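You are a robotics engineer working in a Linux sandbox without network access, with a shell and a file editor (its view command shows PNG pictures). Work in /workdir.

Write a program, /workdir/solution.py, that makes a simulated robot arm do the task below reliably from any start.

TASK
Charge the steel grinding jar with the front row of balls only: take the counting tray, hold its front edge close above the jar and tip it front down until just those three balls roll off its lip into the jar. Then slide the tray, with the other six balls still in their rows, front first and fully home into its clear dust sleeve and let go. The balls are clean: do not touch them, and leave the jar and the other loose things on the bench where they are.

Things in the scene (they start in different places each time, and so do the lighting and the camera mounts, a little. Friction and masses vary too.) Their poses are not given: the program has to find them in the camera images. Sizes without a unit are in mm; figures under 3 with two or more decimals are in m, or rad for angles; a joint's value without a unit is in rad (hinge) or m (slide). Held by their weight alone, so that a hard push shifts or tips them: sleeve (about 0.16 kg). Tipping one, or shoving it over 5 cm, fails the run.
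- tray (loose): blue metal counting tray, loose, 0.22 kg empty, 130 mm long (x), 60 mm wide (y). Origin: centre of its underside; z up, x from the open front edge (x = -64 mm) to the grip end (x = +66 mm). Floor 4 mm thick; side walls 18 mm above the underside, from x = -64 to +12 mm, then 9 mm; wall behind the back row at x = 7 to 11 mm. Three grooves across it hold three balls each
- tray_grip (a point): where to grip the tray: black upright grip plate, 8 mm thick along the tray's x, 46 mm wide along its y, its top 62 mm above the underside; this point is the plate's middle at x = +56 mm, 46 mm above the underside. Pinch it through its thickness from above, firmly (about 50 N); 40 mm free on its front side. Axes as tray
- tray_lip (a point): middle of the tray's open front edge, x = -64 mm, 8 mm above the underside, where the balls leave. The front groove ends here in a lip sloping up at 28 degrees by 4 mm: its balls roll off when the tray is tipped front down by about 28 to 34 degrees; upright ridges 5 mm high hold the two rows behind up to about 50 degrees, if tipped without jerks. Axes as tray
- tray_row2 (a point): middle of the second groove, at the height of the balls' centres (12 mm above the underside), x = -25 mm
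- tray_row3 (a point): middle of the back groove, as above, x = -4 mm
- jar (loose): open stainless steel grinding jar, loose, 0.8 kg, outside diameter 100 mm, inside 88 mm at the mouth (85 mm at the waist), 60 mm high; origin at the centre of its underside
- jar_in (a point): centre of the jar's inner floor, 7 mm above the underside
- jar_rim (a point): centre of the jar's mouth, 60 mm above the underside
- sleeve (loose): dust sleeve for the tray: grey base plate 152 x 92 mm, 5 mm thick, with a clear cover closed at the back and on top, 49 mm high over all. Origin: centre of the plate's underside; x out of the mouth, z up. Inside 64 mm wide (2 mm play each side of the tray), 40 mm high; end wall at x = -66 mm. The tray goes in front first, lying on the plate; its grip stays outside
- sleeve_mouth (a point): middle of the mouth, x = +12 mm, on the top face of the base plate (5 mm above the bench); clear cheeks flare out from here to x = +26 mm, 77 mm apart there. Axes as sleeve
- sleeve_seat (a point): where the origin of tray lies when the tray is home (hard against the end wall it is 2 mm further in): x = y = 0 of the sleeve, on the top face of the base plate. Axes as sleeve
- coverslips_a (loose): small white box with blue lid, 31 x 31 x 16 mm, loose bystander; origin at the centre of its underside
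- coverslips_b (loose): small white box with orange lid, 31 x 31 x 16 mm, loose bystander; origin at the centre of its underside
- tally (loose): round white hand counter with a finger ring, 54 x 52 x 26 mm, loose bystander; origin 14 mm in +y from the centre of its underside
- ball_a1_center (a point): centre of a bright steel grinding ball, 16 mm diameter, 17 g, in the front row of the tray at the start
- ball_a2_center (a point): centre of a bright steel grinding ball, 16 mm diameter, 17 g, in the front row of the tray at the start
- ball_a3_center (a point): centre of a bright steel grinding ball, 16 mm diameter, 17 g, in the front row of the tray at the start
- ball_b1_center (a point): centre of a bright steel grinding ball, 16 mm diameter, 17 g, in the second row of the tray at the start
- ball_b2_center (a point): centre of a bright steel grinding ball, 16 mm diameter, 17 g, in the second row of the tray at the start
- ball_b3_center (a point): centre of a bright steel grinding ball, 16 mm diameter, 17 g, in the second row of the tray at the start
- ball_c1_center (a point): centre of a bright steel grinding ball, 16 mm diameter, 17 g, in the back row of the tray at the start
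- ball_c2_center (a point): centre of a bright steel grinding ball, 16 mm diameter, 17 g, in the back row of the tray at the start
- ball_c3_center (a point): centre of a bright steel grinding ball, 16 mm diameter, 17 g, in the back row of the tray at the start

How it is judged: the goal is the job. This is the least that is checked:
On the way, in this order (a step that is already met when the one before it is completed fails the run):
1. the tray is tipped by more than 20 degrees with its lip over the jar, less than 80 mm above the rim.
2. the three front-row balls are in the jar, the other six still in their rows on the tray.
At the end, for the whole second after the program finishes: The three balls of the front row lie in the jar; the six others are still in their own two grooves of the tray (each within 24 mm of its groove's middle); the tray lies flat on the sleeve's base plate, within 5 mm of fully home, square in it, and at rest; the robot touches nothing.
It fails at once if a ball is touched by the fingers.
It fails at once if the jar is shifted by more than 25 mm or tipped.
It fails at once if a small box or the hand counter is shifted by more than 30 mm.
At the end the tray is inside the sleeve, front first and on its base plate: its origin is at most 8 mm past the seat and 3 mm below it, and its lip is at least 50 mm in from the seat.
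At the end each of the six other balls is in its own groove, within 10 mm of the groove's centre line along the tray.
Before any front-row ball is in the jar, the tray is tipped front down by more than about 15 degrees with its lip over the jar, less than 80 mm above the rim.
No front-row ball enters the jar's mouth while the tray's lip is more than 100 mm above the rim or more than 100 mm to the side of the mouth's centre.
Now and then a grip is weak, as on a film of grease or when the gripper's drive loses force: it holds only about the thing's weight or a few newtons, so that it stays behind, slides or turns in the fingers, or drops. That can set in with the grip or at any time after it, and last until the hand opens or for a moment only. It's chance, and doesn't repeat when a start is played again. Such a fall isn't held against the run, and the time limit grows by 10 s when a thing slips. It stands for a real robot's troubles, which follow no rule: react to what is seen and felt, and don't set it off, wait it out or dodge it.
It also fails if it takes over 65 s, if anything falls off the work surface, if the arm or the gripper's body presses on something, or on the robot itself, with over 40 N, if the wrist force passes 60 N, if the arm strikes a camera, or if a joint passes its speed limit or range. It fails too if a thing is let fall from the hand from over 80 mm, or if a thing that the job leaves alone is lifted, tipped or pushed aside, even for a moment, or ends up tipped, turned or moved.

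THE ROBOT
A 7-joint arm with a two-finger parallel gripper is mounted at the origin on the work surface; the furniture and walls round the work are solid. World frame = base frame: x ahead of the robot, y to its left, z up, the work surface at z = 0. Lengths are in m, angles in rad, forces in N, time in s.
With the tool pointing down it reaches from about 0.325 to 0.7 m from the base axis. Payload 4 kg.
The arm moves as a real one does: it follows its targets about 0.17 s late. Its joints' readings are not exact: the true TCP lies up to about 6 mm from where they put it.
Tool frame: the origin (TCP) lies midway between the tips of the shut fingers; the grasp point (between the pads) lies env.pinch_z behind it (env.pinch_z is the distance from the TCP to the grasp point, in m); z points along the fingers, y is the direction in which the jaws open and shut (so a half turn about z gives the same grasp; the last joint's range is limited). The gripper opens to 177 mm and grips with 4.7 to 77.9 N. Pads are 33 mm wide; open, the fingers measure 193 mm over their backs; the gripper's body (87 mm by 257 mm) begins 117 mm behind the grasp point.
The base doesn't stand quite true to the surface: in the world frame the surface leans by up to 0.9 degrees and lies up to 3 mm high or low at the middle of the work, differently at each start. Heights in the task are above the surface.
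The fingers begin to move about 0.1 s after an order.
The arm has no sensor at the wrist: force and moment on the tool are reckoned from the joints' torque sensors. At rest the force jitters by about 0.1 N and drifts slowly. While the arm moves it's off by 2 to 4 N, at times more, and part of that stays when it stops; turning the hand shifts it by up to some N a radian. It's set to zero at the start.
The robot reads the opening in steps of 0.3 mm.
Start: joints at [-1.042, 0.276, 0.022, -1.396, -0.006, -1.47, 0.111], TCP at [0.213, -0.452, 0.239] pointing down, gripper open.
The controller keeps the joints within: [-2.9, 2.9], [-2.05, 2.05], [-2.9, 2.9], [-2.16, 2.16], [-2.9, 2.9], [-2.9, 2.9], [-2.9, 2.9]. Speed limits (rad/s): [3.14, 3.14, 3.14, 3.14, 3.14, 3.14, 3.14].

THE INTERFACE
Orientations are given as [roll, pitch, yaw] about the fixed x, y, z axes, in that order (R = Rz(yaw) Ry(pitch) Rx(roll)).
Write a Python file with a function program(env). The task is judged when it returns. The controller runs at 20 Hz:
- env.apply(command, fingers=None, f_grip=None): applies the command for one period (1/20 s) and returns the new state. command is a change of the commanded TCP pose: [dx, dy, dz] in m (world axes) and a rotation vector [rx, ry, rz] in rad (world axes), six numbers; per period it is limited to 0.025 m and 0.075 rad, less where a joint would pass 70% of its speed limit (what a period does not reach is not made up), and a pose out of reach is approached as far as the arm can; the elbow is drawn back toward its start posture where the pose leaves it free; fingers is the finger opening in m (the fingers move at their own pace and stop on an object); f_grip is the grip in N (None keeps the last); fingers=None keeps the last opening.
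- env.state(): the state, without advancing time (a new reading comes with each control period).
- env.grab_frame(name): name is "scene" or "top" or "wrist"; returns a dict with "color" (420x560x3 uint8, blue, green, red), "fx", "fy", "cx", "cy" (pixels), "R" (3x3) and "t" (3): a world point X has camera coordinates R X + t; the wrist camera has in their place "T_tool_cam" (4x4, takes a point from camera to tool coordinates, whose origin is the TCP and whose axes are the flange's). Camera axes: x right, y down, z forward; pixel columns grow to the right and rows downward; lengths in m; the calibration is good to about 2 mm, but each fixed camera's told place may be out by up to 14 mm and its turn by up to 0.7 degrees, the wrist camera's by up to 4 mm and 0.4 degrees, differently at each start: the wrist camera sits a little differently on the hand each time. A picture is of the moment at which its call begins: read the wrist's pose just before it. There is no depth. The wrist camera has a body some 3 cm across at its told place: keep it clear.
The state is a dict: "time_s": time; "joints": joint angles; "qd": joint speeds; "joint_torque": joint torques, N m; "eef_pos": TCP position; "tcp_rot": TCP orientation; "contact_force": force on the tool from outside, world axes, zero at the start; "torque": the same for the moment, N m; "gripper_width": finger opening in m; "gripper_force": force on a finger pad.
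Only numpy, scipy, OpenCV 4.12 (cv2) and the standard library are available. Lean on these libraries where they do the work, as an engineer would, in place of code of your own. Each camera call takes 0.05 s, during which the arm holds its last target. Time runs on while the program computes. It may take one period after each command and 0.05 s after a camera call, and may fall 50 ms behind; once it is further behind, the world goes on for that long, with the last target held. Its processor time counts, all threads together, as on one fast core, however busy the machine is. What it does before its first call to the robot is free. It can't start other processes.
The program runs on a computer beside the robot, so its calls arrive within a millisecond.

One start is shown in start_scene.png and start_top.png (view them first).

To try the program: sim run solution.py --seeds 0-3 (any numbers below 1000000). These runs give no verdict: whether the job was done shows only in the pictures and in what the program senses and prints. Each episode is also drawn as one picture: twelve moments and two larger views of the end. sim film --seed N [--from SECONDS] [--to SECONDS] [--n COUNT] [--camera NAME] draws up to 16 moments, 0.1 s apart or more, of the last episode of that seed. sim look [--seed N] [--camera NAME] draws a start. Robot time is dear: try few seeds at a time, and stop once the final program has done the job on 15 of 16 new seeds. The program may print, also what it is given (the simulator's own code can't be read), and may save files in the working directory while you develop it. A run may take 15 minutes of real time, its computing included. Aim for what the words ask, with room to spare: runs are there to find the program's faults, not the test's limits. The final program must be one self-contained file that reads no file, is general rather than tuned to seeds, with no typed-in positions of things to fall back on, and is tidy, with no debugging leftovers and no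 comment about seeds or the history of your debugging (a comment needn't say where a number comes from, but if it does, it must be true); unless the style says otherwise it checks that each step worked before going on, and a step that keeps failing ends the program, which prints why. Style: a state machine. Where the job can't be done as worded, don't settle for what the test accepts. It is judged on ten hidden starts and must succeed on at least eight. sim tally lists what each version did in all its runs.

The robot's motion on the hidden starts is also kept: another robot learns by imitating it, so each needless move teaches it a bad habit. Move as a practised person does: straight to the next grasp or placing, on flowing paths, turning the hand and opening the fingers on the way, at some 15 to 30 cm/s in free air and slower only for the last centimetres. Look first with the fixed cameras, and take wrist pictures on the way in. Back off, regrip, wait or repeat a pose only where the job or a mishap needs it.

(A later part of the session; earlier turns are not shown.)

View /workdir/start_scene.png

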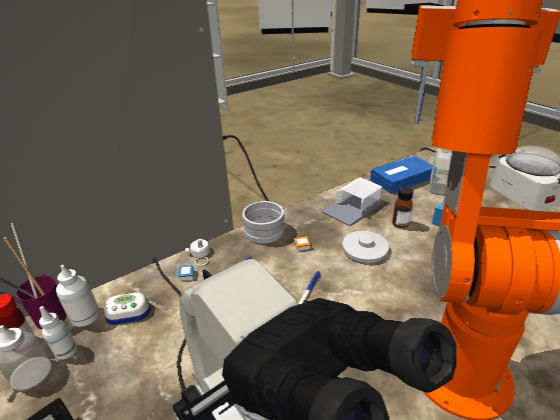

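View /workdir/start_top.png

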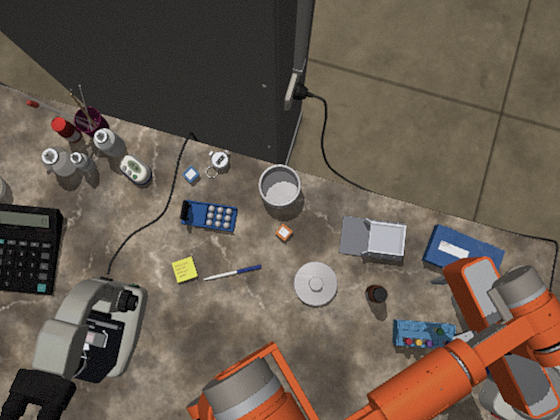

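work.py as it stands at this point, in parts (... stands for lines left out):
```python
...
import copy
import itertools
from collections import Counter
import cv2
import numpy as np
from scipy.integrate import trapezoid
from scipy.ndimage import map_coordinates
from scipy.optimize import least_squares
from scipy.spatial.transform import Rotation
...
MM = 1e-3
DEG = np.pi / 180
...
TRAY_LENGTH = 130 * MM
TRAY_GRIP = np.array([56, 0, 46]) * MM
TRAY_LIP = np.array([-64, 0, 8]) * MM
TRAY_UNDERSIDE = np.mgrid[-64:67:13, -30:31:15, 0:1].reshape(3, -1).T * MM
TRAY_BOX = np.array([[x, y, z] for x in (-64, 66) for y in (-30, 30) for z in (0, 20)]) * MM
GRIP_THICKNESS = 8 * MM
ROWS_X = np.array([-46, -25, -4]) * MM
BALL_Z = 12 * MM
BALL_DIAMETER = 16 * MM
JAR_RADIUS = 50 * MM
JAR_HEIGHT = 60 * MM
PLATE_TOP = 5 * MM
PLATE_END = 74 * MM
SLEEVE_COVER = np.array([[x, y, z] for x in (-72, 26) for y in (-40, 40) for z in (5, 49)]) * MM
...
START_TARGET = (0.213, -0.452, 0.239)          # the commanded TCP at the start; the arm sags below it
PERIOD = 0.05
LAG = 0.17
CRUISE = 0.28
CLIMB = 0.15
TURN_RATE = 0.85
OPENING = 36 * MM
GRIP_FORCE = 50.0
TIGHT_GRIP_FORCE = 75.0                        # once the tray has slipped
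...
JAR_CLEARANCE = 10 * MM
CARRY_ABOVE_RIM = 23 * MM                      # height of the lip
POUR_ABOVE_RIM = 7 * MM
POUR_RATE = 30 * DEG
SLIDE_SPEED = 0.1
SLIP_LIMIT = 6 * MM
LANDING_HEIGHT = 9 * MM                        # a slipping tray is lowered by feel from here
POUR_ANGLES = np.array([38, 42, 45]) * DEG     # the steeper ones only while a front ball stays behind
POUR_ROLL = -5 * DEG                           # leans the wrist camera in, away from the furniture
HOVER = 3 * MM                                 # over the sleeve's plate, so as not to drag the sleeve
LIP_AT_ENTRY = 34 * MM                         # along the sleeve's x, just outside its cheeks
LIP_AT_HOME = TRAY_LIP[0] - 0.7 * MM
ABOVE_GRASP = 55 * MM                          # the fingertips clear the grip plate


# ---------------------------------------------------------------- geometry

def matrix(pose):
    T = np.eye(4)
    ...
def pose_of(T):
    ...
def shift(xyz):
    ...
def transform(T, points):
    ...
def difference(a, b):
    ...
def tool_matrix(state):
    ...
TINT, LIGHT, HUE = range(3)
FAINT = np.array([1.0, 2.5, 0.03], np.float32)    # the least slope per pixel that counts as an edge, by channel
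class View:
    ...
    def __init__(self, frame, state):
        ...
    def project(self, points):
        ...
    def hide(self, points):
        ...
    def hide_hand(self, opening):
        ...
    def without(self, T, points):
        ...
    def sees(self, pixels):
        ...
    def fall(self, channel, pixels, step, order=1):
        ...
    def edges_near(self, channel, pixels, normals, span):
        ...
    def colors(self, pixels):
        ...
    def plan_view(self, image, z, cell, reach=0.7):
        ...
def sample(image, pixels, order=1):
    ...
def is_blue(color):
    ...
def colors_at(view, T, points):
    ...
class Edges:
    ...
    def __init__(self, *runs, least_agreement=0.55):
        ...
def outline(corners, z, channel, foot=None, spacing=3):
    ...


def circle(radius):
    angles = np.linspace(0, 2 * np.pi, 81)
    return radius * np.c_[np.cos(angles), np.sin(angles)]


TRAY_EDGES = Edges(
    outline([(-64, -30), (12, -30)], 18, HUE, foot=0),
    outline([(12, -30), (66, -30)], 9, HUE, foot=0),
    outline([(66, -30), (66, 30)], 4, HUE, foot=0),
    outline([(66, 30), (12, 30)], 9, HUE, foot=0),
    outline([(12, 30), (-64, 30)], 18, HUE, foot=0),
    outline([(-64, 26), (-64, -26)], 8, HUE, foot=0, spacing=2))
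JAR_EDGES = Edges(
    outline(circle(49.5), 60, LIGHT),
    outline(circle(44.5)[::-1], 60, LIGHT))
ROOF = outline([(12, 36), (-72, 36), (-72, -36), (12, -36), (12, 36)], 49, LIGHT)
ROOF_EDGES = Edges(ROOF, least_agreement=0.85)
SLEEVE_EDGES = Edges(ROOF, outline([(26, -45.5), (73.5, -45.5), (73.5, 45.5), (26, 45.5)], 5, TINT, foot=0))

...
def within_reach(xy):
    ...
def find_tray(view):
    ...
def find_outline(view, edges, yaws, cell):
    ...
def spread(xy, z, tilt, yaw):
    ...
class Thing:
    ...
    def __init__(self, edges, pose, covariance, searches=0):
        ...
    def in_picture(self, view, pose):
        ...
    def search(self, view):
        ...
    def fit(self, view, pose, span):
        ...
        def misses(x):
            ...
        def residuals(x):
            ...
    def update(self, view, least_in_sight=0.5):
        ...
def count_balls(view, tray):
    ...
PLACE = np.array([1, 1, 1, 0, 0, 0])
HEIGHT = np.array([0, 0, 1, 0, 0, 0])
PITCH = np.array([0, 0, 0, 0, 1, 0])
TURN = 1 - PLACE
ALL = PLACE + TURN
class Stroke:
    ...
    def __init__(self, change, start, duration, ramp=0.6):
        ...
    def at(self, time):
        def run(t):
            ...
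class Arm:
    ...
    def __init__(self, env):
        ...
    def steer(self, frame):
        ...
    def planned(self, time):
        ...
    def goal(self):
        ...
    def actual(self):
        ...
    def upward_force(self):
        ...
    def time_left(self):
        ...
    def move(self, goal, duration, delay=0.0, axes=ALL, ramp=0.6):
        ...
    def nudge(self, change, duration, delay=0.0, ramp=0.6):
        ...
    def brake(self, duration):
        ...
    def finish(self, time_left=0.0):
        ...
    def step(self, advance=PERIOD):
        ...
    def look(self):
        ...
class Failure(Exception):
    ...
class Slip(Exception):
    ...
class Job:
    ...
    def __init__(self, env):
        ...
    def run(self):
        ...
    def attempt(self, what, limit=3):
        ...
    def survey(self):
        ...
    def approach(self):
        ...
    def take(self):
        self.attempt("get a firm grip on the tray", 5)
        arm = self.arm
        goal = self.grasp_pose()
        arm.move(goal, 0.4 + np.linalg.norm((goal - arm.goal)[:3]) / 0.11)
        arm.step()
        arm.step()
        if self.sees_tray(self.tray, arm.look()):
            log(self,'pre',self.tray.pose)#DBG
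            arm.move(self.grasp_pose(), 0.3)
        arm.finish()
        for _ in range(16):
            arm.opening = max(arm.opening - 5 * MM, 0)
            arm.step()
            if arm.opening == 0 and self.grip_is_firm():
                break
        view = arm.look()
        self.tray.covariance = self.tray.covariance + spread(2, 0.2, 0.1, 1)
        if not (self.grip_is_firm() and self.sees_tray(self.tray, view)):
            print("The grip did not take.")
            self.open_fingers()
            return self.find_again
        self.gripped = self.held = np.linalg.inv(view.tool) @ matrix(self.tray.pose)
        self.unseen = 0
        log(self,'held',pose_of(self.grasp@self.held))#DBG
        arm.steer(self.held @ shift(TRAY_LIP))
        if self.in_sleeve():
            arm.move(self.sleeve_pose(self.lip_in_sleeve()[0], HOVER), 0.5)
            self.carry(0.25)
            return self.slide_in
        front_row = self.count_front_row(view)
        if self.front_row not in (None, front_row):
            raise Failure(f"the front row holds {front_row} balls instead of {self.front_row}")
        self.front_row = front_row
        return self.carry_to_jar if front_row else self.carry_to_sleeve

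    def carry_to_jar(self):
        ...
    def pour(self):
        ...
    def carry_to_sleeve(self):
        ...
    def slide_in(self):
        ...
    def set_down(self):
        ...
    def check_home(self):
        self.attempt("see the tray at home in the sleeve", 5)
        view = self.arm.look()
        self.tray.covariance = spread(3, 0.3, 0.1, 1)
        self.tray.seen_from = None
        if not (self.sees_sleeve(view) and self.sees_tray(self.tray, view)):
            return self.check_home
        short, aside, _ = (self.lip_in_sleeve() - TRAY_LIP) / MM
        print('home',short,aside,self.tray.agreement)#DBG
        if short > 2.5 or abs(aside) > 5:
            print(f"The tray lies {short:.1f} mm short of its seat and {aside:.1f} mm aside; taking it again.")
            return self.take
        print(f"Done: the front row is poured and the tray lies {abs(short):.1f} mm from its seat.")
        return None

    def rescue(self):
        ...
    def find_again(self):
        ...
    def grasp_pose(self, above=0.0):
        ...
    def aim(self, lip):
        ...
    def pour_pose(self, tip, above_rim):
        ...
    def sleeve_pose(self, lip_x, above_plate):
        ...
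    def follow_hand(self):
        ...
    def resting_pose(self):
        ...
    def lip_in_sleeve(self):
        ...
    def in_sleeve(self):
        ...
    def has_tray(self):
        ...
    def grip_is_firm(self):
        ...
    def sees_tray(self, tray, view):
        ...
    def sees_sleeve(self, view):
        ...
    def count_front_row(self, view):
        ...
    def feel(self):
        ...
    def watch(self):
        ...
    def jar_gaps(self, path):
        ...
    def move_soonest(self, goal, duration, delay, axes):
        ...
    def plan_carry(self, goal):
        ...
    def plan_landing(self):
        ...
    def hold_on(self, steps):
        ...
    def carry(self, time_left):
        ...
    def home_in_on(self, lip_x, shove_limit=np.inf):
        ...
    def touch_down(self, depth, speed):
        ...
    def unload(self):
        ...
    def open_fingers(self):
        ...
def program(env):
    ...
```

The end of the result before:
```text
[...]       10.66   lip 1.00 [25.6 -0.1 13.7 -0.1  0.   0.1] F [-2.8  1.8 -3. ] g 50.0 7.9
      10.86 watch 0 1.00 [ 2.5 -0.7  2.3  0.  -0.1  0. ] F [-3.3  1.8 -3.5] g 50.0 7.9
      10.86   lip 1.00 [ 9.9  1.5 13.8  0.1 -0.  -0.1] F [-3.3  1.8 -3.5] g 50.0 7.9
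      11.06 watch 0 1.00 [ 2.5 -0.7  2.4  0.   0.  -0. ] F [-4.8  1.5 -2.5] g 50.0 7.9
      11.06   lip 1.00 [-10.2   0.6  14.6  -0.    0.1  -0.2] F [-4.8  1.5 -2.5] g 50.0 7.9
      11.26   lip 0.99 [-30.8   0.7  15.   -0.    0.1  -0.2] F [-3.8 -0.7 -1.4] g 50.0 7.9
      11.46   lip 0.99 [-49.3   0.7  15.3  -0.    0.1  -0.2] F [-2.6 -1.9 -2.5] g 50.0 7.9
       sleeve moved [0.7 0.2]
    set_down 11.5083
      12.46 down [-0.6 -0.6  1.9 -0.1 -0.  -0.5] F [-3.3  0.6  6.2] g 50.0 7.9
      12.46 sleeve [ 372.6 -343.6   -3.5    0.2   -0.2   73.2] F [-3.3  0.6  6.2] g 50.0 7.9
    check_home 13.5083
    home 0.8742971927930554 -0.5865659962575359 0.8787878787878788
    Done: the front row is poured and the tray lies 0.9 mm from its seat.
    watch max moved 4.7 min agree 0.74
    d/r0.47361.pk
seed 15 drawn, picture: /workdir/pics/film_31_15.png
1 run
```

```bash
cd /workdir; sed -i 's/self.tray.covariance + spread(2, 0.2, 0.1, 1)/self.tray.covariance + spread(3, 3, 0.1, 1)/' work.py
cat work.py hook.py > dev.py; echo "LIP_AT_HOME=-.069" >> dev.py; sim run dev.py --seeds 1 | tail -22; cat work.py hook.py > dev.py;  sim run dev.py --seeds 20,24
```

```text
    [[40, 47, 49, 45], [46, 47, 49, 49], [44, 49, 49, 49]]
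    carry_to_jar 4.725
    pour 5.875
      6.03 jar 0.92 [464.7 -44.6  -0.4  -0.1   0.3   0. ] F [ 0.5  5.9 -4.4] g 50.0 7.9
      6.22 jar 0.95 [464.8 -44.4  -0.4  -0.2   0.3   0. ] F [ 0.2  6.2 -4.6] g 50.0 7.9
      6.42 jar 0.94 [464.9 -44.4  -0.3  -0.2   0.3   0. ] F [-0.5  6.7 -5.2] g 50.0 7.9
      6.62 jar 0.94 [465.  -44.5  -0.2  -0.2   0.3   0. ] F [ 2.1  6.4 -4.6] g 50.0 7.9
    [[0, 0, 0, 0], [43, 46, 47, 46], [39, 46, 47, 46]]
    carry_to_sleeve 8.175
       sleeve moved [0.3 2.9]
    slide_in 10.375
       sleeve moved [0.1 0.3]
    set_down 11.775
      12.68 down [-6.1 -1.   2.4 -0.1  0.1 -0.2] F [ 2.1  5.6 -0.6] g 50.0 7.9
      12.68 sleeve [ 408.3 -356.5    2.1    0.4   -0.    82.9] F [ 2.1  5.6 -0.6] g 50.0 7.9
    check_home 13.725
    home -2.2866887958727795 -0.9562266339180754 0.8529411764705882
    Done: the front row is poured and the tray lies 2.3 mm from its seat.
    watch max moved 2.5 min agree 0.74
    d/r0.44950.pk
seed 1 drawn, picture: /workdir/pics/film_32_1.png
1 run
seed 20: ran (14.63 s, 0.38 s of it while the program computed)
  peaks (forces smoothed over 0.04 s; joint_speed as a share of its limit): {'wrist_N': 4.56, 'joint_speed': 0.31}
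  printed:
    survey 0.0
    approach 0.4333
      2.98 see [416.1  62.   -3.9  -0.    0.1  90.4] F [-4.2 -3.8  1.5] g 0.0 36.0
      2.98 see [478.2 -80.5   1.1  -0.3  -0.4  -0. ] F [-4.2 -3.8  1.5] g 0.0 36.0
      2.98 see [ 397.  -317.4    0.6   -0.     0.1   89.4] F [-4.2 -3.8  1.5] g 0.0 36.0
    take 3.0333
      3.18 pre [416.3  61.8  -4.1  -0.1   0.1  90.5] F [-5.1 -3.7  1.9] g 0.0 36.0
      4.48 held [-2.5 -2.   1.7 -0.2 -0.   0.3] F [-4.7 -3.9  2.4] g 50.0 7.9
    [[48, 49, 47, 39], [41, 49, 49, 48], [31, 46, 49, 49]]
    carry_to_jar 4.5333
    pour 5.6333
      5.78 jar 0.97 [478.  -80.4   1.1  -0.3  -0.4  -0. ] F [-6.1 -2.5 -3.9] g 50.0 7.9
      5.98 jar 0.99 [477.9 -80.4   1.1  -0.3  -0.4  -0. ] F [-4.8 -3.2 -4. ] g 50.0 7.9
      6.18 jar 1.00 [477.9 -80.5   1.1  -0.4  -0.4  -0. ] F [-3.3 -2.3 -4.7] g 50.0 7.9
      6.38 jar 1.00 [477.9 -80.4   1.1  -0.4  -0.4  -0. ] F [-4.4 -1.5 -3.3] g 50.0 7.9
    [[0, 0, 0, 0], [43, 47, 47, 47], [42, 47, 47, 47]]
    carry_to_sleeve 7.8833
       sleeve moved [0.4 1.1]
    slide_in 9.8833
       sleeve moved [0.4 0.4]
    set_down 11.2833
      12.18 down [-1.6 -1.1  2.5 -0.2  0.  -0.3] F [-6.  -2.8  2.5] g 50.0 7.9
      12.18 sleeve [ 397.7 -315.8    3.4   -0.1    0.1   89.3] F [-6.  -2.8  2.5] g 50.0 7.9
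    check_home 13.2333
    home -1.025958819869152 -1.066444460996473 0.717948717948718
    Done: the front row is poured and the tray lies 1.0 mm from its seat.
    watch max moved 2.7 min agree 0.74
    d/r0.47123.pk
seed 24: ran (14.68 s, 0.38 s of it while the program computed)
  peaks (forces smoothed over 0.04 s; joint_speed as a share of its limit): {'wrist_N': 5.79, 'joint_speed': 0.31}
  printed:
    survey 0.0
    approach 0.4333
      2.98 see [423.9  61.4  -1.4  -0.2  -0.3  89.9] F [-1.2 -4.1 -1.6] g 0.0 36.0
      2.98 see [493.9 -73.5  -1.1   0.3  -0.9   0. ] F [-1.2 -4.1 -1.6] g 0.0 36.0
      2.98 see [ 403.5 -350.1   -7.5   -0.1   -0.1   75.1] F [-1.2 -4.1 -1.6] g 0.0 36.0
    take 3.0333
      3.18 pre [423.8  61.5  -1.9  -0.3  -0.2  90. ] F [-1.5 -1.3 -2.6] g 0.0 36.0
      4.48 held [ 1.2 -1.9  0.2 -0.2 -0.1  0.2] F [-2.7 -2.9 -1.9] g 50.0 7.9
    [[40, 48, 48, 46], [39, 44, 48, 47], [21, 39, 48, 49]]
    carry_to_jar 4.5333
    pour 5.6333
      5.78 jar 0.93 [494.1 -73.6  -1.    0.3  -0.9   0. ] F [-1.1 -2.4 -3.7] g 50.0 7.9
      5.98 jar 0.97 [494.2 -73.7  -0.8   0.3  -0.9  -0. ] F [-1.6 -3.8 -4.9] g 50.0 7.9
      6.18 jar 0.99 [494.3 -73.6  -0.7   0.3  -0.9  -0. ] F [-1.3 -4.7 -5.1] g 50.0 7.9
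      6.38 jar 0.99 [494.4 -73.4  -0.5   0.3  -0.9  -0. ] F [-1.7 -3.6 -4.9] g 50.0 7.9
    [[0, 0, 0, 0], [40, 46, 47, 46], [38, 46, 47, 46]]
    carry_to_sleeve 7.8833
       sleeve moved [0.4 1.2]
    slide_in 9.8833
       sleeve moved [0.1 0.6]
    set_down 11.2833
      12.23 down [-1.1 -0.3  1.9 -0.1 -0.  -0.3] F [-0.1 -1.3  3.7] g 50.0 7.9
      12.23 sleeve [ 403.9 -348.4   -4.1   -0.2   -0.5   75.7] F [-0.1 -1.3  3.7] g 50.0 7.9
    check_home 13.2833
    home 1.4392813247217917 -0.6117993241040434 0.8611111111111112
    Done: the front row is poured and the tray lies 1.4 mm from its seat.
    watch max moved 2.4 min agree 0.72
    d/r0.45108.pk
seed 20 drawn, picture: /workdir/pics/film_34_20.png
seed 24 drawn, picture: /workdir/pics/film_34_24.png
2 run
```

```bash
cd /workdir; cat > t7.py <<'E'
import pickle,glob,os,sys
from work import *
np.set_printoptions(precision=1,suppress=True,linewidth=220);U=np.r_[[1e3]*3,[1/DEG]*3]
G=matrix(np.r_[TRAY_GRIP - [0, 0, .0115], np.pi, 0, -np.pi / 2])
def M(w,r,l): return Edges(outline([(-64,-w),(12,-w)],18,HUE,foot=0),outline([(12,-w),(66,-w)],9,HUE,foot=0),outline([(r,-30),(r,30)],4,HUE,foot=0,spacing=2),outline([(66,w),(12,w)],9,HUE,foot=0),outline([(12,w),(-64,w)],18,HUE,foot=0),outline([(l,26),(l,-26)],8,HUE,foot=0,spacing=2))
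Ms=[M(30,66,-64),M(29.65,66,-64),M(29.65,66.3,-64.3)];out=[]
for fn in sorted(glob.glob('d/r*'),key=os.path.getmtime)[2:]:
    st,fr=pickle.load(open(fn,'rb'));r=[r for c,k,r in st if r['gripper_force']>40][-1]
    if r['eef_pos'][1]>-.2: continue
    T=tool_matrix(r)@np.linalg.inv(G);v=View(fr[-1][2],fr[-1][1]);s=Thing(ROOF_EDGES,pose_of(T@shift([0,0,-.005])),spread(6,6,.05,1),1);s.update(v);s.update(v);Si=np.linalg.inv(matrix(s.pose));o=[]
    ws=[View(f,q) for n,q,f in fr[-16:-11] if q['gripper_force']>40]
    if len(ws)<5: continue
    for E in Ms:
        H=[]
        for w in ws:
            t=Thing(E,pose_of(w.tool@np.linalg.inv(G)),spread(5,5,.3,1));t.update(w);H.append(pose_of(G@np.linalg.inv(w.tool)@matrix(t.pose)))
        t=Thing(E,pose_of(matrix(s.pose)@shift([0,0,.005])),spread(4,.1,.1,1));t.update(v.without(matrix(s.pose),SLEEVE_COVER),.05)
        o.append(np.r_[(Si@T@matrix(np.mean(H,0)))[:3,3],(Si@matrix(t.pose))[:2,3]]*1e3)
    print(fn,*o);out.append(o)
print(np.median(out,0))
E
python3 t7.py
```

```text
d/r0.46813.pk [-2.2  0.1  2.6 -1.7 -1. ] [-1.  -0.7  4.9 -1.7 -1.4] [-1.1 -0.5  4.1 -2.  -1.4]
d/r0.48840.pk [-2.1 -0.7  4.9 -2.  -1.3] [-1.8 -1.   5.7 -2.  -1.6] [-2.  -0.8  5.  -2.3 -1.7]
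d/r0.46112.pk [-3.1  0.6  2.5 -2.6 -0.6] [-2.2  0.   4.3 -2.6 -1.1] [-2.3  0.2  3.5 -2.9 -1.1]
d/r0.47801.pk [-4.7 -0.4 -0.1 -2.9 -1.7] [-2.8 -1.4  3.2 -2.9 -2.1] [-3.  -1.2  2.5 -3.2 -2.1]
d/r0.46608.pk [-2.2 -1.5  3.7 -2.1 -1.8] [-1.8 -1.8  4.6 -2.1 -2.1] [-2.  -1.6  3.9 -2.4 -2.1]
d/r0.48354.pk [-3.9 -0.2  0.3 -2.3 -1.4] [-2.  -1.2  3.6 -2.3 -1.8] [-2.2 -1.   2.9 -2.6 -1.8]
d/r0.47129.pk [-3.5 -0.5  1.5 -1.4 -2.4] [-1.6 -1.6  4.9 -1.4 -2.6] [-1.7 -1.4  4.2 -1.7 -2.6]
d/r0.48541.pk [-4.  -0.4  0.7 -2.  -1.6] [-2.1 -1.4  4.  -2.  -1.9] [-2.3 -1.2  3.3 -2.2 -2. ]
d/r0.47260.pk [-2.7 -1.2  4.2 -1.8 -1.2] [-2.  -1.7  5.5 -1.8 -1.4] [-2.2 -1.5  4.8 -2.1 -1.4]
d/r0.47288.pk [-3.3  0.8  4.4 -1.3  1.1] [-1.5 -0.2  7.6 -1.3  0.9] [-1.7  0.   6.8 -1.6  0.9]
d/r0.47295.pk [-3.6 -0.1  1.6 -2.7 -1.3] [-2.3 -0.8  3.8 -2.6 -1.7] [-2.5 -0.6  3.1 -2.9 -1.7]
d/r0.48776.pk [-3.   1.8  2.7 -2.   1.6] [-2.1  1.2  4.4 -2.   1.4] [-2.3  1.4  3.7 -2.3  1.4]
d/r0.44952.pk [-4.2 -3.5  3.2 -2.1 -1.8] [-2.2 -4.5  6.7 -2.1 -2. ] [-2.4 -4.3  6.  -2.4 -2. ]
d/r0.45987.pk [-2.7  0.6  4.  -2.1  0.1] [-2.2  0.1  5.2 -2.1 -0.1] [-2.3  0.3  4.5 -2.4 -0.1]
d/r0.47361.pk [-1.1 -1.   3.   0.8 -1.6] [ 0.1 -1.8  5.3  0.8 -1.7] [-0.  -1.6  4.6  0.5 -1.6]
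d/r0.44950.pk [-2.8 -1.1  3.9 -2.1 -1.2] [-2.4 -1.5  4.9 -2.1 -1.4] [-2.6 -1.3  4.1 -2.4 -1.4]
d/r0.47123.pk [-2.4 -1.8  3.1 -1.  -2.2] [-1.2 -2.5  5.3 -1.  -2.4] [-1.3 -2.3  4.6 -1.3 -2.4]
d/r0.45108.pk [-0.6 -0.8  2.6  1.9 -1.8] [ 1.3 -1.8  6.   1.9 -1.9] [ 1.1 -1.6  5.3  1.6 -1.9]
[[-2.9 -0.4  2.8 -2.  -1.4]
 [-2.  -1.4  4.9 -2.  -1.7]
 [-2.2 -1.2  4.2 -2.3 -1.7]]
```

```bash
cd /workdir; python3 - <<'E'
s=open('work.py').read()
a=s.index("TRAY_EDGES =");b=s.index("JAR_EDGES =")
s=s[:a]+'''# Sizes as the edges appear in the pictures, within half a millimetre of the true ones.
TRAY_EDGES = Edges(
    outline([(-64, -29.65), (12, -29.65)], 18, HUE, foot=0),
    outline([(12, -29.65), (66, -29.65)], 9, HUE, foot=0),
    outline([(66, -29.65), (66, 29.65)], 4, HUE, foot=0, spacing=2),
    outline([(66, 29.65), (12, 29.65)], 9, HUE, foot=0),
    outline([(12, 29.65), (-64, 29.65)], 18, HUE, foot=0),
    outline([(-64, 26), (-64, -26)], 8, HUE, foot=0, spacing=2))
'''+s[b:]
s=s.replace("# Sizes as the edges appear in the pictures, within half a millimetre of the true ones.","# Sizes as the edges appear in the pictures.")
s=s.replace("HOVER = 3 * MM ","HOVER = 4 * MM ").replace("TRAY_LIP[0] - 0.7 * MM","TRAY_LIP[0] - 1 * MM             # midway between the seat and the end wall")
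s=s.replace('''f"Done: the front row is poured and the tray lies {abs(short):.1f} mm from its seat."''','''f"Done: the front row is poured and the tray lies at x = {short:+.1f} mm in the sleeve."''')
open('work.py','w').write(s)
E
grep -v '#DBG' work.py > solution.py; python3 -m pyflakes solution.py; awk 'length>120' solution.py; cat solution.py
```

```text
"""Pour the front row of balls from the counting tray into the jar, then stow the tray in its sleeve.

The top camera finds tray, jar and sleeve; wrist pictures taken on the way refine them by fitting
their edges.  A pose is [x, y, z, roll, pitch, yaw] in m and rad.
"""
import copy
import itertools
from collections import Counter

import cv2
import numpy as np
from scipy.integrate import trapezoid
from scipy.ndimage import map_coordinates
from scipy.optimize import least_squares
from scipy.spatial.transform import Rotation

cv2.setNumThreads(1)
MM = 1e-3
DEG = np.pi / 180

# The things, in their own frames.
TRAY_LENGTH = 130 * MM
TRAY_GRIP = np.array([56, 0, 46]) * MM
TRAY_LIP = np.array([-64, 0, 8]) * MM
TRAY_UNDERSIDE = np.mgrid[-64:67:13, -30:31:15, 0:1].reshape(3, -1).T * MM
TRAY_BOX = np.array([[x, y, z] for x in (-64, 66) for y in (-30, 30) for z in (0, 20)]) * MM
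GRIP_THICKNESS = 8 * MM
ROWS_X = np.array([-46, -25, -4]) * MM
BALL_Z = 12 * MM
BALL_DIAMETER = 16 * MM
JAR_RADIUS = 50 * MM
JAR_HEIGHT = 60 * MM
PLATE_TOP = 5 * MM
PLATE_END = 74 * MM
SLEEVE_COVER = np.array([[x, y, z] for x in (-72, 26) for y in (-40, 40) for z in (5, 49)]) * MM

# The robot.
START_TARGET = (0.213, -0.452, 0.239)          # the commanded TCP at the start; the arm sags below it
PERIOD = 0.05
LAG = 0.17
CRUISE = 0.28
CLIMB = 0.15
TURN_RATE = 0.85
OPENING = 36 * MM
GRIP_FORCE = 50.0
TIGHT_GRIP_FORCE = 75.0                        # once the tray has slipped

# The job.
JAR_CLEARANCE = 10 * MM
CARRY_ABOVE_RIM = 23 * MM                      # height of the lip
POUR_ABOVE_RIM = 7 * MM
POUR_RATE = 30 * DEG
SLIDE_SPEED = 0.1
SLIP_LIMIT = 6 * MM
LANDING_HEIGHT = 9 * MM                        # a slipping tray is lowered by feel from here
POUR_ANGLES = np.array([38, 42, 45]) * DEG     # the steeper ones only while a front ball stays behind
POUR_ROLL = -5 * DEG                           # leans the wrist camera in, away from the furniture
HOVER = 4 * MM                                 # over the sleeve's plate, so as not to drag the sleeve
LIP_AT_ENTRY = 34 * MM                         # along the sleeve's x, just outside its cheeks
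LIP_AT_HOME = TRAY_LIP[0] - 1 * MM             # midway between the seat and the end wall
ABOVE_GRASP = 55 * MM                          # the fingertips clear the grip plate


# ---------------------------------------------------------------- geometry

def matrix(pose):
    T = np.eye(4)
    T[:3, :3] = Rotation.from_euler("xyz", pose[3:]).as_matrix()
    T[:3, 3] = pose[:3]
    return T


def pose_of(T):
    return np.r_[T[:3, 3], Rotation.from_matrix(T[:3, :3]).as_euler("xyz")]


def shift(xyz):
    return matrix(np.r_[xyz, 0, 0, 0])


def transform(T, points):
    return points @ T[:3, :3].T + T[:3, 3]


def difference(a, b):
    """Pose a minus pose b, the angles taken the short way round."""
    d = a - b
    d[3:] = (d[3:] + np.pi) % (2 * np.pi) - np.pi
    return d


def tool_matrix(state):
    return matrix(np.r_[state["eef_pos"], state["tcp_rot"]])


# ---------------------------------------------------------------- pictures

TINT, LIGHT, HUE = range(3)
FAINT = np.array([1.0, 2.5, 0.03], np.float32)    # the least slope per pixel that counts as an edge, by channel


class View:
    """A picture with its camera.  Channel TINT is nil on the brown bench, lit or shaded, and
    positive on grey things; LIGHT is the brightness in blue; HUE is high on blue things."""

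    def __init__(self, frame, state):
        self.color = frame["color"]
        self.layers = cv2.split(self.color.astype(np.float32))
        self.tool = tool_matrix(state)
        K = np.array([[frame["fx"], 0, frame["cx"]], [0, frame["fy"], frame["cy"]], [0, 0, 1]])
        on_wrist = "T_tool_cam" in frame
        Rt = np.linalg.inv(self.tool @ frame["T_tool_cam"])[:3] if on_wrist else np.c_[frame["R"], frame["t"]]
        self.P = K @ Rt
        self.eye = -Rt[:, :3].T @ Rt[:, 3]
        self.free = np.zeros(self.color.shape[:2], np.uint8)
        self.free[5:-5, 5:-5] = 1
        if on_wrist:
            self.hide_hand(state["gripper_width"])
        blue, red = (cv2.GaussianBlur(layer, (3, 3), 0.7) for layer in self.layers[::2])
        ratio = (blue[::8, ::8] / (red[::8, ::8] + 1))[self.free[::8, ::8] > 0]
        self.channels = np.array([blue - np.float32(np.percentile(ratio, 40)) * red, blue,
                                  (blue - red) / (blue + red + 10)])

    def project(self, points):
        h = transform(self.P, points)
        return h[..., :2] / h[..., 2:]

    def hide(self, points):
        hull = cv2.convexHull(self.project(points).round().astype(np.int32))
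        cv2.fillConvexPoly(self.free, hull, 0)
        cv2.polylines(self.free, [hull], True, 0, 14)

    def hide_hand(self, opening):
        body = [[x, y, -0.128] for x in (-0.03, 0.014) for y in (-0.13, 0.13)]
        self.hide(transform(self.tool, np.array(body)))
        for side in (-1, 1):
            finger = [[x * half, side * (opening / 2 + y * thick), z] for x in (-1, 1) for y in (0, 1)
                      for z, half, thick in ((0, 0.012, 0.006), (-0.128, 0.016, 0.014))]
            self.hide(transform(self.tool, np.array(finger)))

    def without(self, T, points):
        """This view, less what is covered by the hull of the points in frame T."""
        view = copy.copy(self)
        view.free = self.free.copy()
        view.hide(transform(T, points))
        return view

    def sees(self, pixels):
        return sample(self.free, pixels, order=0) > 0

    def fall(self, channel, pixels, step, order=1):
        """How much each point's channel falls per step across the given pixels."""
        layer = np.broadcast_to(channel, pixels.shape[:-1])
        before, after = (map_coordinates(self.channels, [layer, p[..., 1], p[..., 0]], order=order, mode="nearest")
                         for p in (pixels - step, pixels + step))
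        return (before - after) / 2

    def edges_near(self, channel, pixels, normals, span):
        """The strongest edge within span pixels along each normal, and whether there is one."""
        offsets = np.arange(-span, span + 0.1, 0.25)
        fall = self.fall(channel, pixels + offsets[:, None, None] * normals, normals)
        peak = fall.argmax(axis=0)
        found = (fall.max(axis=0) > FAINT[channel]) & (peak > 0) & (peak < len(offsets) - 1)
        edge = pixels + offsets[peak, None] * normals
        # The edge proper lies where the colours of its two sides are mixed half and half.
        across = np.linspace(-1.5, 1.5, 9)
        for _ in range(2):
            profile = self.colors(edge + across[:, None, None] * normals)
            step = profile[0] - profile[-1]
            inside = np.sum((profile - profile[-1]) * step, axis=2) / (np.sum(step ** 2, axis=1) + 1e-3)
            edge += (trapezoid(np.clip(inside, 0, 1), across, axis=0) + across[0])[:, None] * normals
        return edge, found

    def colors(self, pixels):
        return np.stack([sample(layer, pixels) for layer in self.layers], axis=-1)

    def plan_view(self, image, z, cell, reach=0.7):
        """The image laid out on the plane at height z, and the world xy of each of its cells."""
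        xy = np.dstack(np.meshgrid(np.arange(0, reach, cell), np.arange(-reach, reach, cell)))
        H = self.P @ np.array([[cell, 0, 0], [0, cell, -reach], [0, 0, z], [0, 0, 1]])
        flags = cv2.INTER_LINEAR | cv2.WARP_INVERSE_MAP
        return cv2.warpPerspective(image, H, xy.shape[1::-1], flags=flags), xy


def sample(image, pixels, order=1):
    return map_coordinates(image, [pixels[..., 1], pixels[..., 0]], order=order)


def is_blue(color):
    color = color.astype(np.float32)
    return color[..., 0] > 1.45 * color[..., 2] + 8


def colors_at(view, T, points):
    return view.colors(view.project(transform(T, points)))


# ---------------------------------------------------------------- edge models

class Edges:
    """Points on a thing's level edges, each with the direction in which its channel falls.  The
    thing counts as recognised when least_agreement of the points in sight lie on edges."""

    def __init__(self, *runs, least_agreement=0.55):
        self.least_agreement = least_agreement
        table = np.vstack(runs)
        self.points, self.normals = table[:, :3] * MM, table[:, 3:6]
        self.foot, self.channel = table[:, 6] * MM, table[:, 7].astype(int)


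def outline(corners, z, channel, foot=None, spacing=3):
    """Edge points along a polyline (mm) whose channel is higher on its left.  Where the wall below
    the edge faces the camera, the edge is seen at the height of the wall's foot."""
    rows = []
    for a, b in zip(np.array(corners[:-1]), np.array(corners[1:])):
        length = np.linalg.norm(b - a)
        count = max(1, round(length / spacing) - 1)
        dx, dy = (b - a) / length
        rows += [[*xy, z, dy, -dx, 0, z if foot is None else foot, channel]
                 for xy in np.linspace(a, b, count + 2)[1:-1]]
    return rows


def circle(radius):
    angles = np.linspace(0, 2 * np.pi, 81)
    return radius * np.c_[np.cos(angles), np.sin(angles)]


# Sizes as the edges appear in the pictures.
TRAY_EDGES = Edges(
    outline([(-64, -29.65), (12, -29.65)], 18, HUE, foot=0),
    outline([(12, -29.65), (66, -29.65)], 9, HUE, foot=0),
    outline([(66, -29.65), (66, 29.65)], 4, HUE, foot=0, spacing=2),
    outline([(66, 29.65), (12, 29.65)], 9, HUE, foot=0),
    outline([(12, 29.65), (-64, 29.65)], 18, HUE, foot=0),
    outline([(-64, 26), (-64, -26)], 8, HUE, foot=0, spacing=2))
JAR_EDGES = Edges(
    outline(circle(49.5), 60, LIGHT),
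    outline(circle(44.5)[::-1], 60, LIGHT))
ROOF = outline([(12, 36), (-72, 36), (-72, -36), (12, -36), (12, 36)], 49, LIGHT)
ROOF_EDGES = Edges(ROOF, least_agreement=0.85)
SLEEVE_EDGES = Edges(ROOF, outline([(26, -45.5), (73.5, -45.5), (73.5, 45.5), (26, 45.5)], 5, TINT, foot=0))


# ---------------------------------------------------------------- finding things from above

def within_reach(xy):
    radius = np.linalg.norm(xy, axis=-1)
    return (radius > 0.3) & (radius < 0.7)


def find_tray(view):
    """The blue patch of the tray's size that has balls at one end and a black plate at the other."""
    cell = 2 * MM
    plan, xy = view.plan_view(view.color, BALL_Z, cell)
    mask = cv2.morphologyEx(is_blue(plan).astype(np.uint8), cv2.MORPH_CLOSE, np.ones((9, 9), np.uint8))
    balls = np.array([[x, y * MM, BALL_Z] for x in ROWS_X for y in (-17, 0, 17)])
    deck = np.array([[x, y, 4] for x in (20, 30, 40) for y in (-15, 0, 15)]) * MM
    plate = np.array([[56, y, z] for y in (-12, 0, 12) for z in (35, 55)]) * MM
    best, best_score = None, 2.0
    for contour in cv2.findContours(mask, cv2.RETR_EXTERNAL, cv2.CHAIN_APPROX_SIMPLE)[0]:
        centre, (w, h), angle = cv2.minAreaRect(contour)
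        centre = xy[0, 0] + cell * np.array(centre)
        if not (0.095 < cell * max(w, h) < 0.16 and 0.045 < cell * min(w, h) < 0.08 and within_reach(centre)):
            continue
        axis = (angle if w > h else angle + 90) * DEG
        for yaw in (axis, axis - np.pi):
            for slide in np.arange(-6, 13, 2) * MM:
                pose = np.r_[centre + slide * np.array([np.cos(yaw), np.sin(yaw)]), 0, 0, 0, yaw]
                T = matrix(pose)
                score = (np.mean(~is_blue(colors_at(view, T, balls)))
                         + np.mean(is_blue(colors_at(view, T, deck)))
                         + np.mean(colors_at(view, T, plate).max(-1) < 50))
                if score > best_score:
                    best, best_score = pose, score
    return best


def find_outline(view, edges, yaws, cell):
    """The pose on the bench at which the given edges best match the picture's."""
    half = int(np.linalg.norm(edges.points[:, :2], axis=1).max() / cell) + 1
    fields = {}
    for z, channel in set(zip(edges.points[:, 2], edges.channel)):
        plan, xy = view.plan_view(view.channels[channel], z, cell)
        slope = np.dstack([cv2.Sobel(plan, cv2.CV_32F, *d, scale=1 / 8) for d in ((1, 0), (0, 1))])
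        fields[z, channel] = -slope / (np.linalg.norm(slope, axis=2, keepdims=True) + FAINT[channel])
    xy = xy[half:-half, half:-half]
    reachable = within_reach(xy)
    best, best_score = None, 0.4
    for yaw in yaws:
        T = matrix([0, 0, 0, 0, 0, yaw])
        cols, rows = (transform(T, edges.points)[:, :2] / cell + half).round().astype(int).T
        normals = transform(T, edges.normals)[:, :2] / len(rows)
        score = 0
        for (z, channel), field in fields.items():
            mine = (edges.points[:, 2] == z) & (edges.channel == channel)
            template = np.zeros((2 * half + 1, 2 * half + 1, 2), np.float32)
            np.add.at(template, (rows[mine], cols[mine]), normals[mine])
            score = score + cv2.matchTemplate(field, template, cv2.TM_CCORR)
        _, peak, _, (col, row) = cv2.minMaxLoc(score * reachable)
        if peak > best_score:
            best, best_score = np.r_[xy[row, col], 0, 0, 0, yaw], peak
    return best


# ---------------------------------------------------------------- refining with the wrist camera

def spread(xy, z, tilt, yaw):
    """Covariance of a pose from standard deviations in mm and degrees."""
    return np.diag(np.square([xy * MM, xy * MM, z * MM, tilt * DEG, tilt * DEG, yaw * DEG]))


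class Thing:
    """A pose estimate and its covariance, improved by each wrist picture that shows the thing."""

    def __init__(self, edges, pose, covariance, searches=0):
        self.edges, self.pose, self.covariance = edges, pose, covariance
        self.searches = searches    # wide searches that must succeed before the pose is trusted
        self.agreement = 0.0
        self.seen_from = None

    def in_picture(self, view, pose):
        """The edge points that are in sight: model points, pixels, pixel normals and channels."""
        edges, T = self.edges, matrix(pose)
        points = edges.points.copy()
        facing = np.sum((transform(np.linalg.inv(T), view.eye) - points) * edges.normals, axis=1) > 0
        points[facing, 2] = edges.foot[facing]
        pixels = view.project(transform(T, points))
        along = view.project(transform(T, points + np.cross([0, 0, MM], edges.normals))) - pixels
        normals = along[:, ::-1] * [-1, 1] / np.linalg.norm(along, axis=1, keepdims=True)
        seen = view.sees(pixels)
        return points[seen], pixels[seen], normals[seen], edges.channel[seen]

    def search(self, view):
        """The best match within a few centimetres of the estimate."""
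        moves = np.mgrid[-36:37:2, -36:37:2, 0:1].reshape(3, -1).T * MM
        points, _, normals, channel = (a[::2] for a in self.in_picture(view, self.pose))
        pixels = view.project(transform(matrix(self.pose), points) + moves[:, None])
        fall = view.fall(channel, pixels, 1.5 * normals, order=0)
        score = np.mean(fall / (abs(fall) + 2 * FAINT[channel]), axis=1)
        return self.pose + np.r_[moves[score.argmax()], 0, 0, 0]
< truncated lines 342-595 >
...n_sleeve()[0], HOVER), 0.5)
            self.carry(0.25)
            return self.slide_in
        front_row = self.count_front_row(view)
        if self.front_row not in (None, front_row):
            raise Failure(f"the front row holds {front_row} balls instead of {self.front_row}")
        self.front_row = front_row
        return self.carry_to_jar if front_row else self.carry_to_sleeve

    def carry_to_jar(self):
        self.plan_carry(self.pour_pose(0, CARRY_ABOVE_RIM))
        self.carry(0.45)
        return self.pour

    def pour(self):
        arm = self.arm
        self.front_row = None
        for tip in POUR_ANGLES:
            goal = self.pour_pose(tip, POUR_ABOVE_RIM)
            arm.move(goal, 0.7 + abs(goal - arm.goal)[4] / POUR_RATE, ramp=0.9)
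            try:
                while arm.time_left > 1.2:
                    self.hold_on(2)
                    view = self.watch()
                    if self.jar.update(view.without(view.tool @ self.held, TRAY_BOX)):
                        arm.move(self.pour_pose(tip, POUR_ABOVE_RIM), 0.5)
                self.carry(-LAG)
            except Slip:
                # With the lip over the jar, tipping on is safer than carrying the front row away.
                while arm.time_left > -LAG and self.has_tray():
                    arm.step()
                raise
            for _ in range(5):
                if self.count_front_row(self.watch()) == 0:
                    self.front_row = 0
                    return self.carry_to_sleeve
        raise Failure("a front-row ball does not roll off the tray")

    def carry_to_sleeve(self):
        self.plan_carry(self.sleeve_pose(LIP_AT_ENTRY, HOVER))
        if not self.home_in_on(LIP_AT_ENTRY):
            self.carry(-LAG)
            while not self.sees_sleeve(self.watch()):
                self.attempt("see the sleeve's mouth")
            self.arm.move(self.sleeve_pose(LIP_AT_ENTRY, HOVER), 0.7)
            self.carry(0.3)
        return self.slide_in

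    def slide_in(self):
        self.attempt("slide the tray home", 4)
        arm = self.arm
        goal = self.sleeve_pose(LIP_AT_HOME, HOVER)
        arm.move(goal, 0.7 + np.linalg.norm((goal - arm.goal)[:3]) / SLIDE_SPEED, ramp=0.7)
        if self.home_in_on(LIP_AT_HOME, shove_limit=10 * MM):
            return self.set_down
        print("The sleeve moved or was lost from sight; backing out.")
        arm.brake(0.3)
        arm.move(self.sleeve_pose(LIP_AT_ENTRY, HOVER), 1.4)
        self.home_in_on(LIP_AT_ENTRY)
        return self.slide_in

    def set_down(self):
        self.touch_down(HOVER + 8 * MM, 9 * MM)
        self.open_fingers()
        self.arm.nudge(ABOVE_GRASP * HEIGHT, 0.7)
        self.arm.finish()
        return self.check_home

    def check_home(self):
        self.attempt("see the tray at home in the sleeve", 5)
        view = self.arm.look()
        self.tray.covariance = spread(3, 0.3, 0.1, 1)
        self.tray.seen_from = None
        if not (self.sees_sleeve(view) and self.sees_tray(self.tray, view)):
            return self.check_home
        short, aside, _ = (self.lip_in_sleeve() - TRAY_LIP) / MM
        if short > 2.5 or abs(aside) > 5:
            print(f"The tray lies {short:.1f} mm short of its seat and {aside:.1f} mm aside; taking it again.")
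            return self.take
        print(f"Done: the front row is poured and the tray lies at x = {short:+.1f} mm in the sleeve.")
        return None

    def rescue(self):
        """Grip harder, put the tray down on the nearest place known to be free and let go of it."""
        arm = self.arm
        arm.grip_force = TIGHT_GRIP_FORCE
        arm.brake(0.2)
        self.follow_hand()
        if self.has_tray():
            self.plan_landing()
            hanging = arm.upward_force
            while arm.time_left > 0.1 and self.has_tray():
                arm.step()
                self.follow_hand()
                if arm.upward_force - hanging > 10:
                    self.unload()
                    break
            else:
                self.touch_down(LANDING_HEIGHT + 7 * MM, 15 * MM)
        if not self.has_tray():
            arm.move(arm.actual + 10 * MM * HEIGHT, 0.15, axes=HEIGHT)    # do not come down on the fallen tray
        self.open_fingers()
        return self.find_again

    def find_again(self):
        """Find the tray lying near where it was last held, and bring the fingers to its grip plate."""
        self.attempt("find the tray lying flat near the hand", 6)
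        arm = self.arm
        view = arm.look()
        self.sees_sleeve(view)
        resting = self.resting_pose()
        if self.in_sleeve():
            guesses = [Thing(TRAY_EDGES, resting, spread(4, 0.5, 0.5, 2))]
        else:
            guesses = [Thing(TRAY_EDGES, resting + [0, 0, 0, 0, 0, turn], spread(20, 2, 0.7, 6), searches=1)
                       for turn in np.arange(-24, 25, 8) * DEG]
        found = [guess for guess in guesses if self.sees_tray(guess, view)]
        if found:
            self.tray = max(found, key=lambda guess: guess.agreement)
            way = difference(self.grasp_pose(), arm.goal)
            if np.linalg.norm(way[:2]) < 8 * MM and np.linalg.norm(way[3:]) < 10 * DEG:
                return self.take
        # Rise clear of the plate and of the jar before moving across, or to get a wider view.
        arm.nudge(max(resting[2] + 120 * MM - arm.goal[2], 0) * HEIGHT, 0.8)
        above = self.grasp_pose() if found else np.r_[arm.goal[:3], np.pi, 0, arm.goal[5]]
        arm.move(above, 1.0, delay=0.5, axes=ALL - HEIGHT)
        arm.finish()
        return self.take if found else self.find_again

    # ------------------------------------------------------------ goals

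    def grasp_pose(self, above=0.0):
        return pose_of(shift([0, 0, above]) @ matrix(self.tray.pose) @ self.grasp)

    def aim(self, lip):
        """The pose of the steered frame that puts the lip of the tray, as it is held now, at lip."""
        return pose_of(lip @ np.linalg.inv(self.held @ shift(TRAY_LIP)) @ self.arm.frame)

    def pour_pose(self, tip, above_rim):
        """The lip a little short of the jar's centre, the tray lying across the arm's reach."""
        x, y, z = self.jar.pose[:3]
        yaw = np.arctan2(y, x) + np.pi / 2
        lip = transform(matrix([x, y, z, 0, 0, yaw]), np.array([8 * MM, 2 * MM, JAR_HEIGHT + above_rim]))
        return self.aim(matrix(np.r_[lip, POUR_ROLL, -tip, yaw]))

    def sleeve_pose(self, lip_x, above_plate):
        return self.aim(matrix(self.sleeve.pose) @ shift([lip_x, 0, PLATE_TOP + above_plate + TRAY_LIP[2]]))

    # ------------------------------------------------------------ estimates and checks

    def follow_hand(self):
        self.tray.pose = pose_of(tool_matrix(self.arm.state) @ self.held)

    def resting_pose(self):
        """How the tray lies below its last known pose: on the bench, on the sleeve's plate or half on it."""
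        x, y, *_, yaw = self.tray.pose
        lip_x, lip_y, _ = self.lip_in_sleeve()
        if lip_x > PLATE_END or abs(lip_y) > 60 * MM:
            return np.r_[x, y, self.stood_at[2], 0, 0, yaw]
        overhang = lip_x + TRAY_LENGTH - PLATE_END
        if overhang < TRAY_LENGTH / 2:
            return np.r_[x, y, self.sleeve.pose[2] + PLATE_TOP, 0, 0, yaw]
        pitch = PLATE_TOP / overhang
        return np.r_[x, y, self.sleeve.pose[2] + pitch * TRAY_LENGTH / 2, 0, pitch, yaw]

    def lip_in_sleeve(self):
        return transform(np.linalg.inv(matrix(self.sleeve.pose)) @ matrix(self.tray.pose), TRAY_LIP)

    def in_sleeve(self):
        x, y, z = self.lip_in_sleeve()
        return x < 24 * MM and abs(y) < 15 * MM and z < 40 * MM

    def has_tray(self):
        state = self.arm.state
        return state["gripper_width"] > GRIP_THICKNESS / 2 and state["gripper_force"] > 0.2

    def grip_is_firm(self):
        state = self.arm.state
        return state["gripper_force"] > 0.6 * GRIP_FORCE and abs(state["gripper_width"] - GRIP_THICKNESS) < 1.5 * MM

    def sees_tray(self, tray, view):
        """Update an estimate of the tray from as much of it as the sleeve's cover leaves in sight."""
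        if np.linalg.norm(self.lip_in_sleeve()) < 0.1:
            view = view.without(matrix(self.sleeve.pose), SLEEVE_COVER)
        return tray.update(view, 0.05)

    def sees_sleeve(self, view):
        """Update the sleeve's estimate, searching more widely if it is not where it was expected."""
        for searches in (0, 1):
            self.sleeve.searches = searches
            if self.sleeve.update(view, 0.35):
                return True
        return False

    def count_front_row(self, view):
        front, *others = count_balls(view, view.tool @ self.held)
        if others != [3, 3]:
            raise Failure(f"the two back rows hold {others[0]} and {others[1]} balls instead of three each")
        return front

    def feel(self):
        if not self.grip_is_firm():
            raise Slip("the grip went weak")

    def watch(self):
        """A wrist picture, checked for the tray having moved in the fingers."""
        view = self.arm.look()
        self.feel()
        tray = Thing(TRAY_EDGES, pose_of(view.tool @ self.gripped), spread(3, 3, 1, 1))
        self.follow_hand()
        self.unseen = 0 if self.sees_tray(tray, view) else self.unseen + 1
        held = np.linalg.inv(view.tool) @ matrix(tray.pose)
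        moved = np.linalg.norm(transform(held - self.gripped, TRAY_UNDERSIDE), axis=1).max()
        if self.unseen > 1:
            raise Slip("the tray is no longer where it was gripped")
        if moved > SLIP_LIMIT:
            self.held = held
            raise Slip(f"the tray moved {moved / MM:.0f} mm in the fingers")
        if not self.unseen and self.lip_in_sleeve()[0] > LIP_AT_ENTRY + 10 * MM:
            self.held = self.held @ matrix(0.4 * pose_of(np.linalg.inv(self.held) @ held))
        return view

    # ------------------------------------------------------------ moves with the tray

    def jar_gaps(self, path):
        """The room between the tray's underside and the jar at each pose of the steered frame."""
        underside = transform(np.linalg.inv(self.arm.frame) @ self.held, TRAY_UNDERSIDE)
        turns = Rotation.from_euler("xyz", path[:, 3:]).as_matrix()
        points = underside @ turns.transpose(0, 2, 1) + path[:, None, :3] - self.jar.pose[:3]
        beside = np.linalg.norm(points[..., :2], axis=2) - JAR_RADIUS
        return np.maximum(beside, points[..., 2] - JAR_HEIGHT).min(axis=1)

    def move_soonest(self, goal, duration, delay, axes):
        """Add a stroke with the least extra delay at which the tray does not skim the jar."""
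        arm = self.arm
        for extra in np.arange(0, 1.55, 0.1):
            if extra:
                arm.strokes.pop()
            arm.move(goal, duration, delay + extra, axes)
            gaps = self.jar_gaps(arm.planned(arm.clock + np.arange(0, arm.time_left + PERIOD, PERIOD)))
            around = np.minimum(np.maximum.accumulate(gaps), np.maximum.accumulate(gaps[::-1])[::-1])
            if np.all(gaps > np.minimum(around, JAR_CLEARANCE) - 0.5 * MM):
                return

    def plan_carry(self, goal):
        """Overlapping strokes: level out and rise above the jar's rim, cross to the goal, come down."""
        arm = self.arm
        start = arm.goal
        way = difference(goal, start)
        distance = np.linalg.norm(way[:2])
        if np.linalg.norm((goal - arm.actual)[:2]) < 25 * MM and abs(way[4]) < 10 * DEG:
            arm.move(goal, 0.4, axes=ALL - HEIGHT)
            arm.move(goal, 0.4 + abs(way[2]) / CLIMB, axes=HEIGHT)
            return
        rise = self.pour_pose(0, CARRY_ABOVE_RIM)[2] - start[2]
        arm.nudge(rise * HEIGHT, 0.5 + abs(rise) / CLIMB)
        arm.move(goal, 0.65 + abs(way[4]) / TURN_RATE, axes=PITCH)
        cramped = JAR_CLEARANCE - self.jar_gaps(start[None])[0]
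        if cramped > 0 and rise > JAR_HEIGHT / 2:
            away = start[:2] - self.jar.pose[:2]
            arm.nudge(np.r_[cramped * away / np.linalg.norm(away), 0, 0, 0, 0], 0.5, delay=0.15)
        self.move_soonest(goal, 0.8 + max(distance / CRUISE, abs(way[5]) / TURN_RATE), 0.3, ALL - HEIGHT)
        drop = arm.goal[2] - goal[2]
        if drop > MM:
            self.move_soonest(goal, 0.5 + drop / CLIMB, arm.time_left - 0.7, HEIGHT)

    def plan_landing(self):
        arm = self.arm
        if self.in_sleeve():
            arm.move(self.sleeve_pose(self.lip_in_sleeve()[0], HOVER), 0.3, axes=HEIGHT)
            return
        places = [self.aim(matrix(self.stood_at) @ shift(TRAY_LIP + [5 * MM, 0, LANDING_HEIGHT]))]
        if self.front_row == 0:
            places.append(self.sleeve_pose(LIP_AT_ENTRY, LANDING_HEIGHT))
        self.plan_carry(min(places, key=lambda place: np.linalg.norm((place - arm.goal)[:2])))

    def hold_on(self, steps):
        for _ in range(steps):
            self.arm.step()
            self.feel()

    def carry(self, time_left):
        """Follow the planned strokes, feeling and watching the grip, until only time_left remains."""
        for beat in itertools.count(1):
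            if self.arm.time_left <= time_left:
                return
            if beat % 4:
                self.hold_on(1)
            else:
                self.watch()

    def home_in_on(self, lip_x, shove_limit=np.inf):
        """Follow the planned strokes nearly to their end, correcting them as the sleeve is seen.
        True if the sleeve was seen and stayed in its place."""
        arm = self.arm
        place, seen = self.sleeve.pose[:2], False
        while arm.time_left > 0.35:
            self.hold_on(2)
            if self.sees_sleeve(self.watch()):
                seen = True
                if np.linalg.norm(self.sleeve.pose[:2] - place) > shove_limit:
                    return False
                arm.move(self.sleeve_pose(lip_x, HOVER), np.clip(arm.time_left, 0.3, 0.5))
        return seen

    def touch_down(self, depth, speed):
        """Sink, while the planned strokes run out, until the tray's weight is taken off the hand."""
        arm = self.arm
        settled = arm.clock + arm.time_left
        hanging = arm.upward_force
        arm.nudge(-depth * HEIGHT, depth / speed + 0.15, ramp=0.15)
        while arm.time_left > 0 and self.has_tray():
            self.follow_hand()
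            if arm.upward_force - hanging > (3 if arm.clock >= settled else 10):
                break
            arm.step()
        self.unload()

    def unload(self):
        """Stop sinking at the height that the lagging arm has reached."""
        self.arm.brake(0.1)
        self.arm.move(self.arm.actual, 0.1, axes=HEIGHT)

    def open_fingers(self):
        arm = self.arm
        for opening in np.linspace(arm.state["gripper_width"] + MM, OPENING, 6):
            arm.opening = opening
            arm.step()
        arm.step()
        arm.steer(np.eye(4))


def program(env):
    Job(env).run()
```

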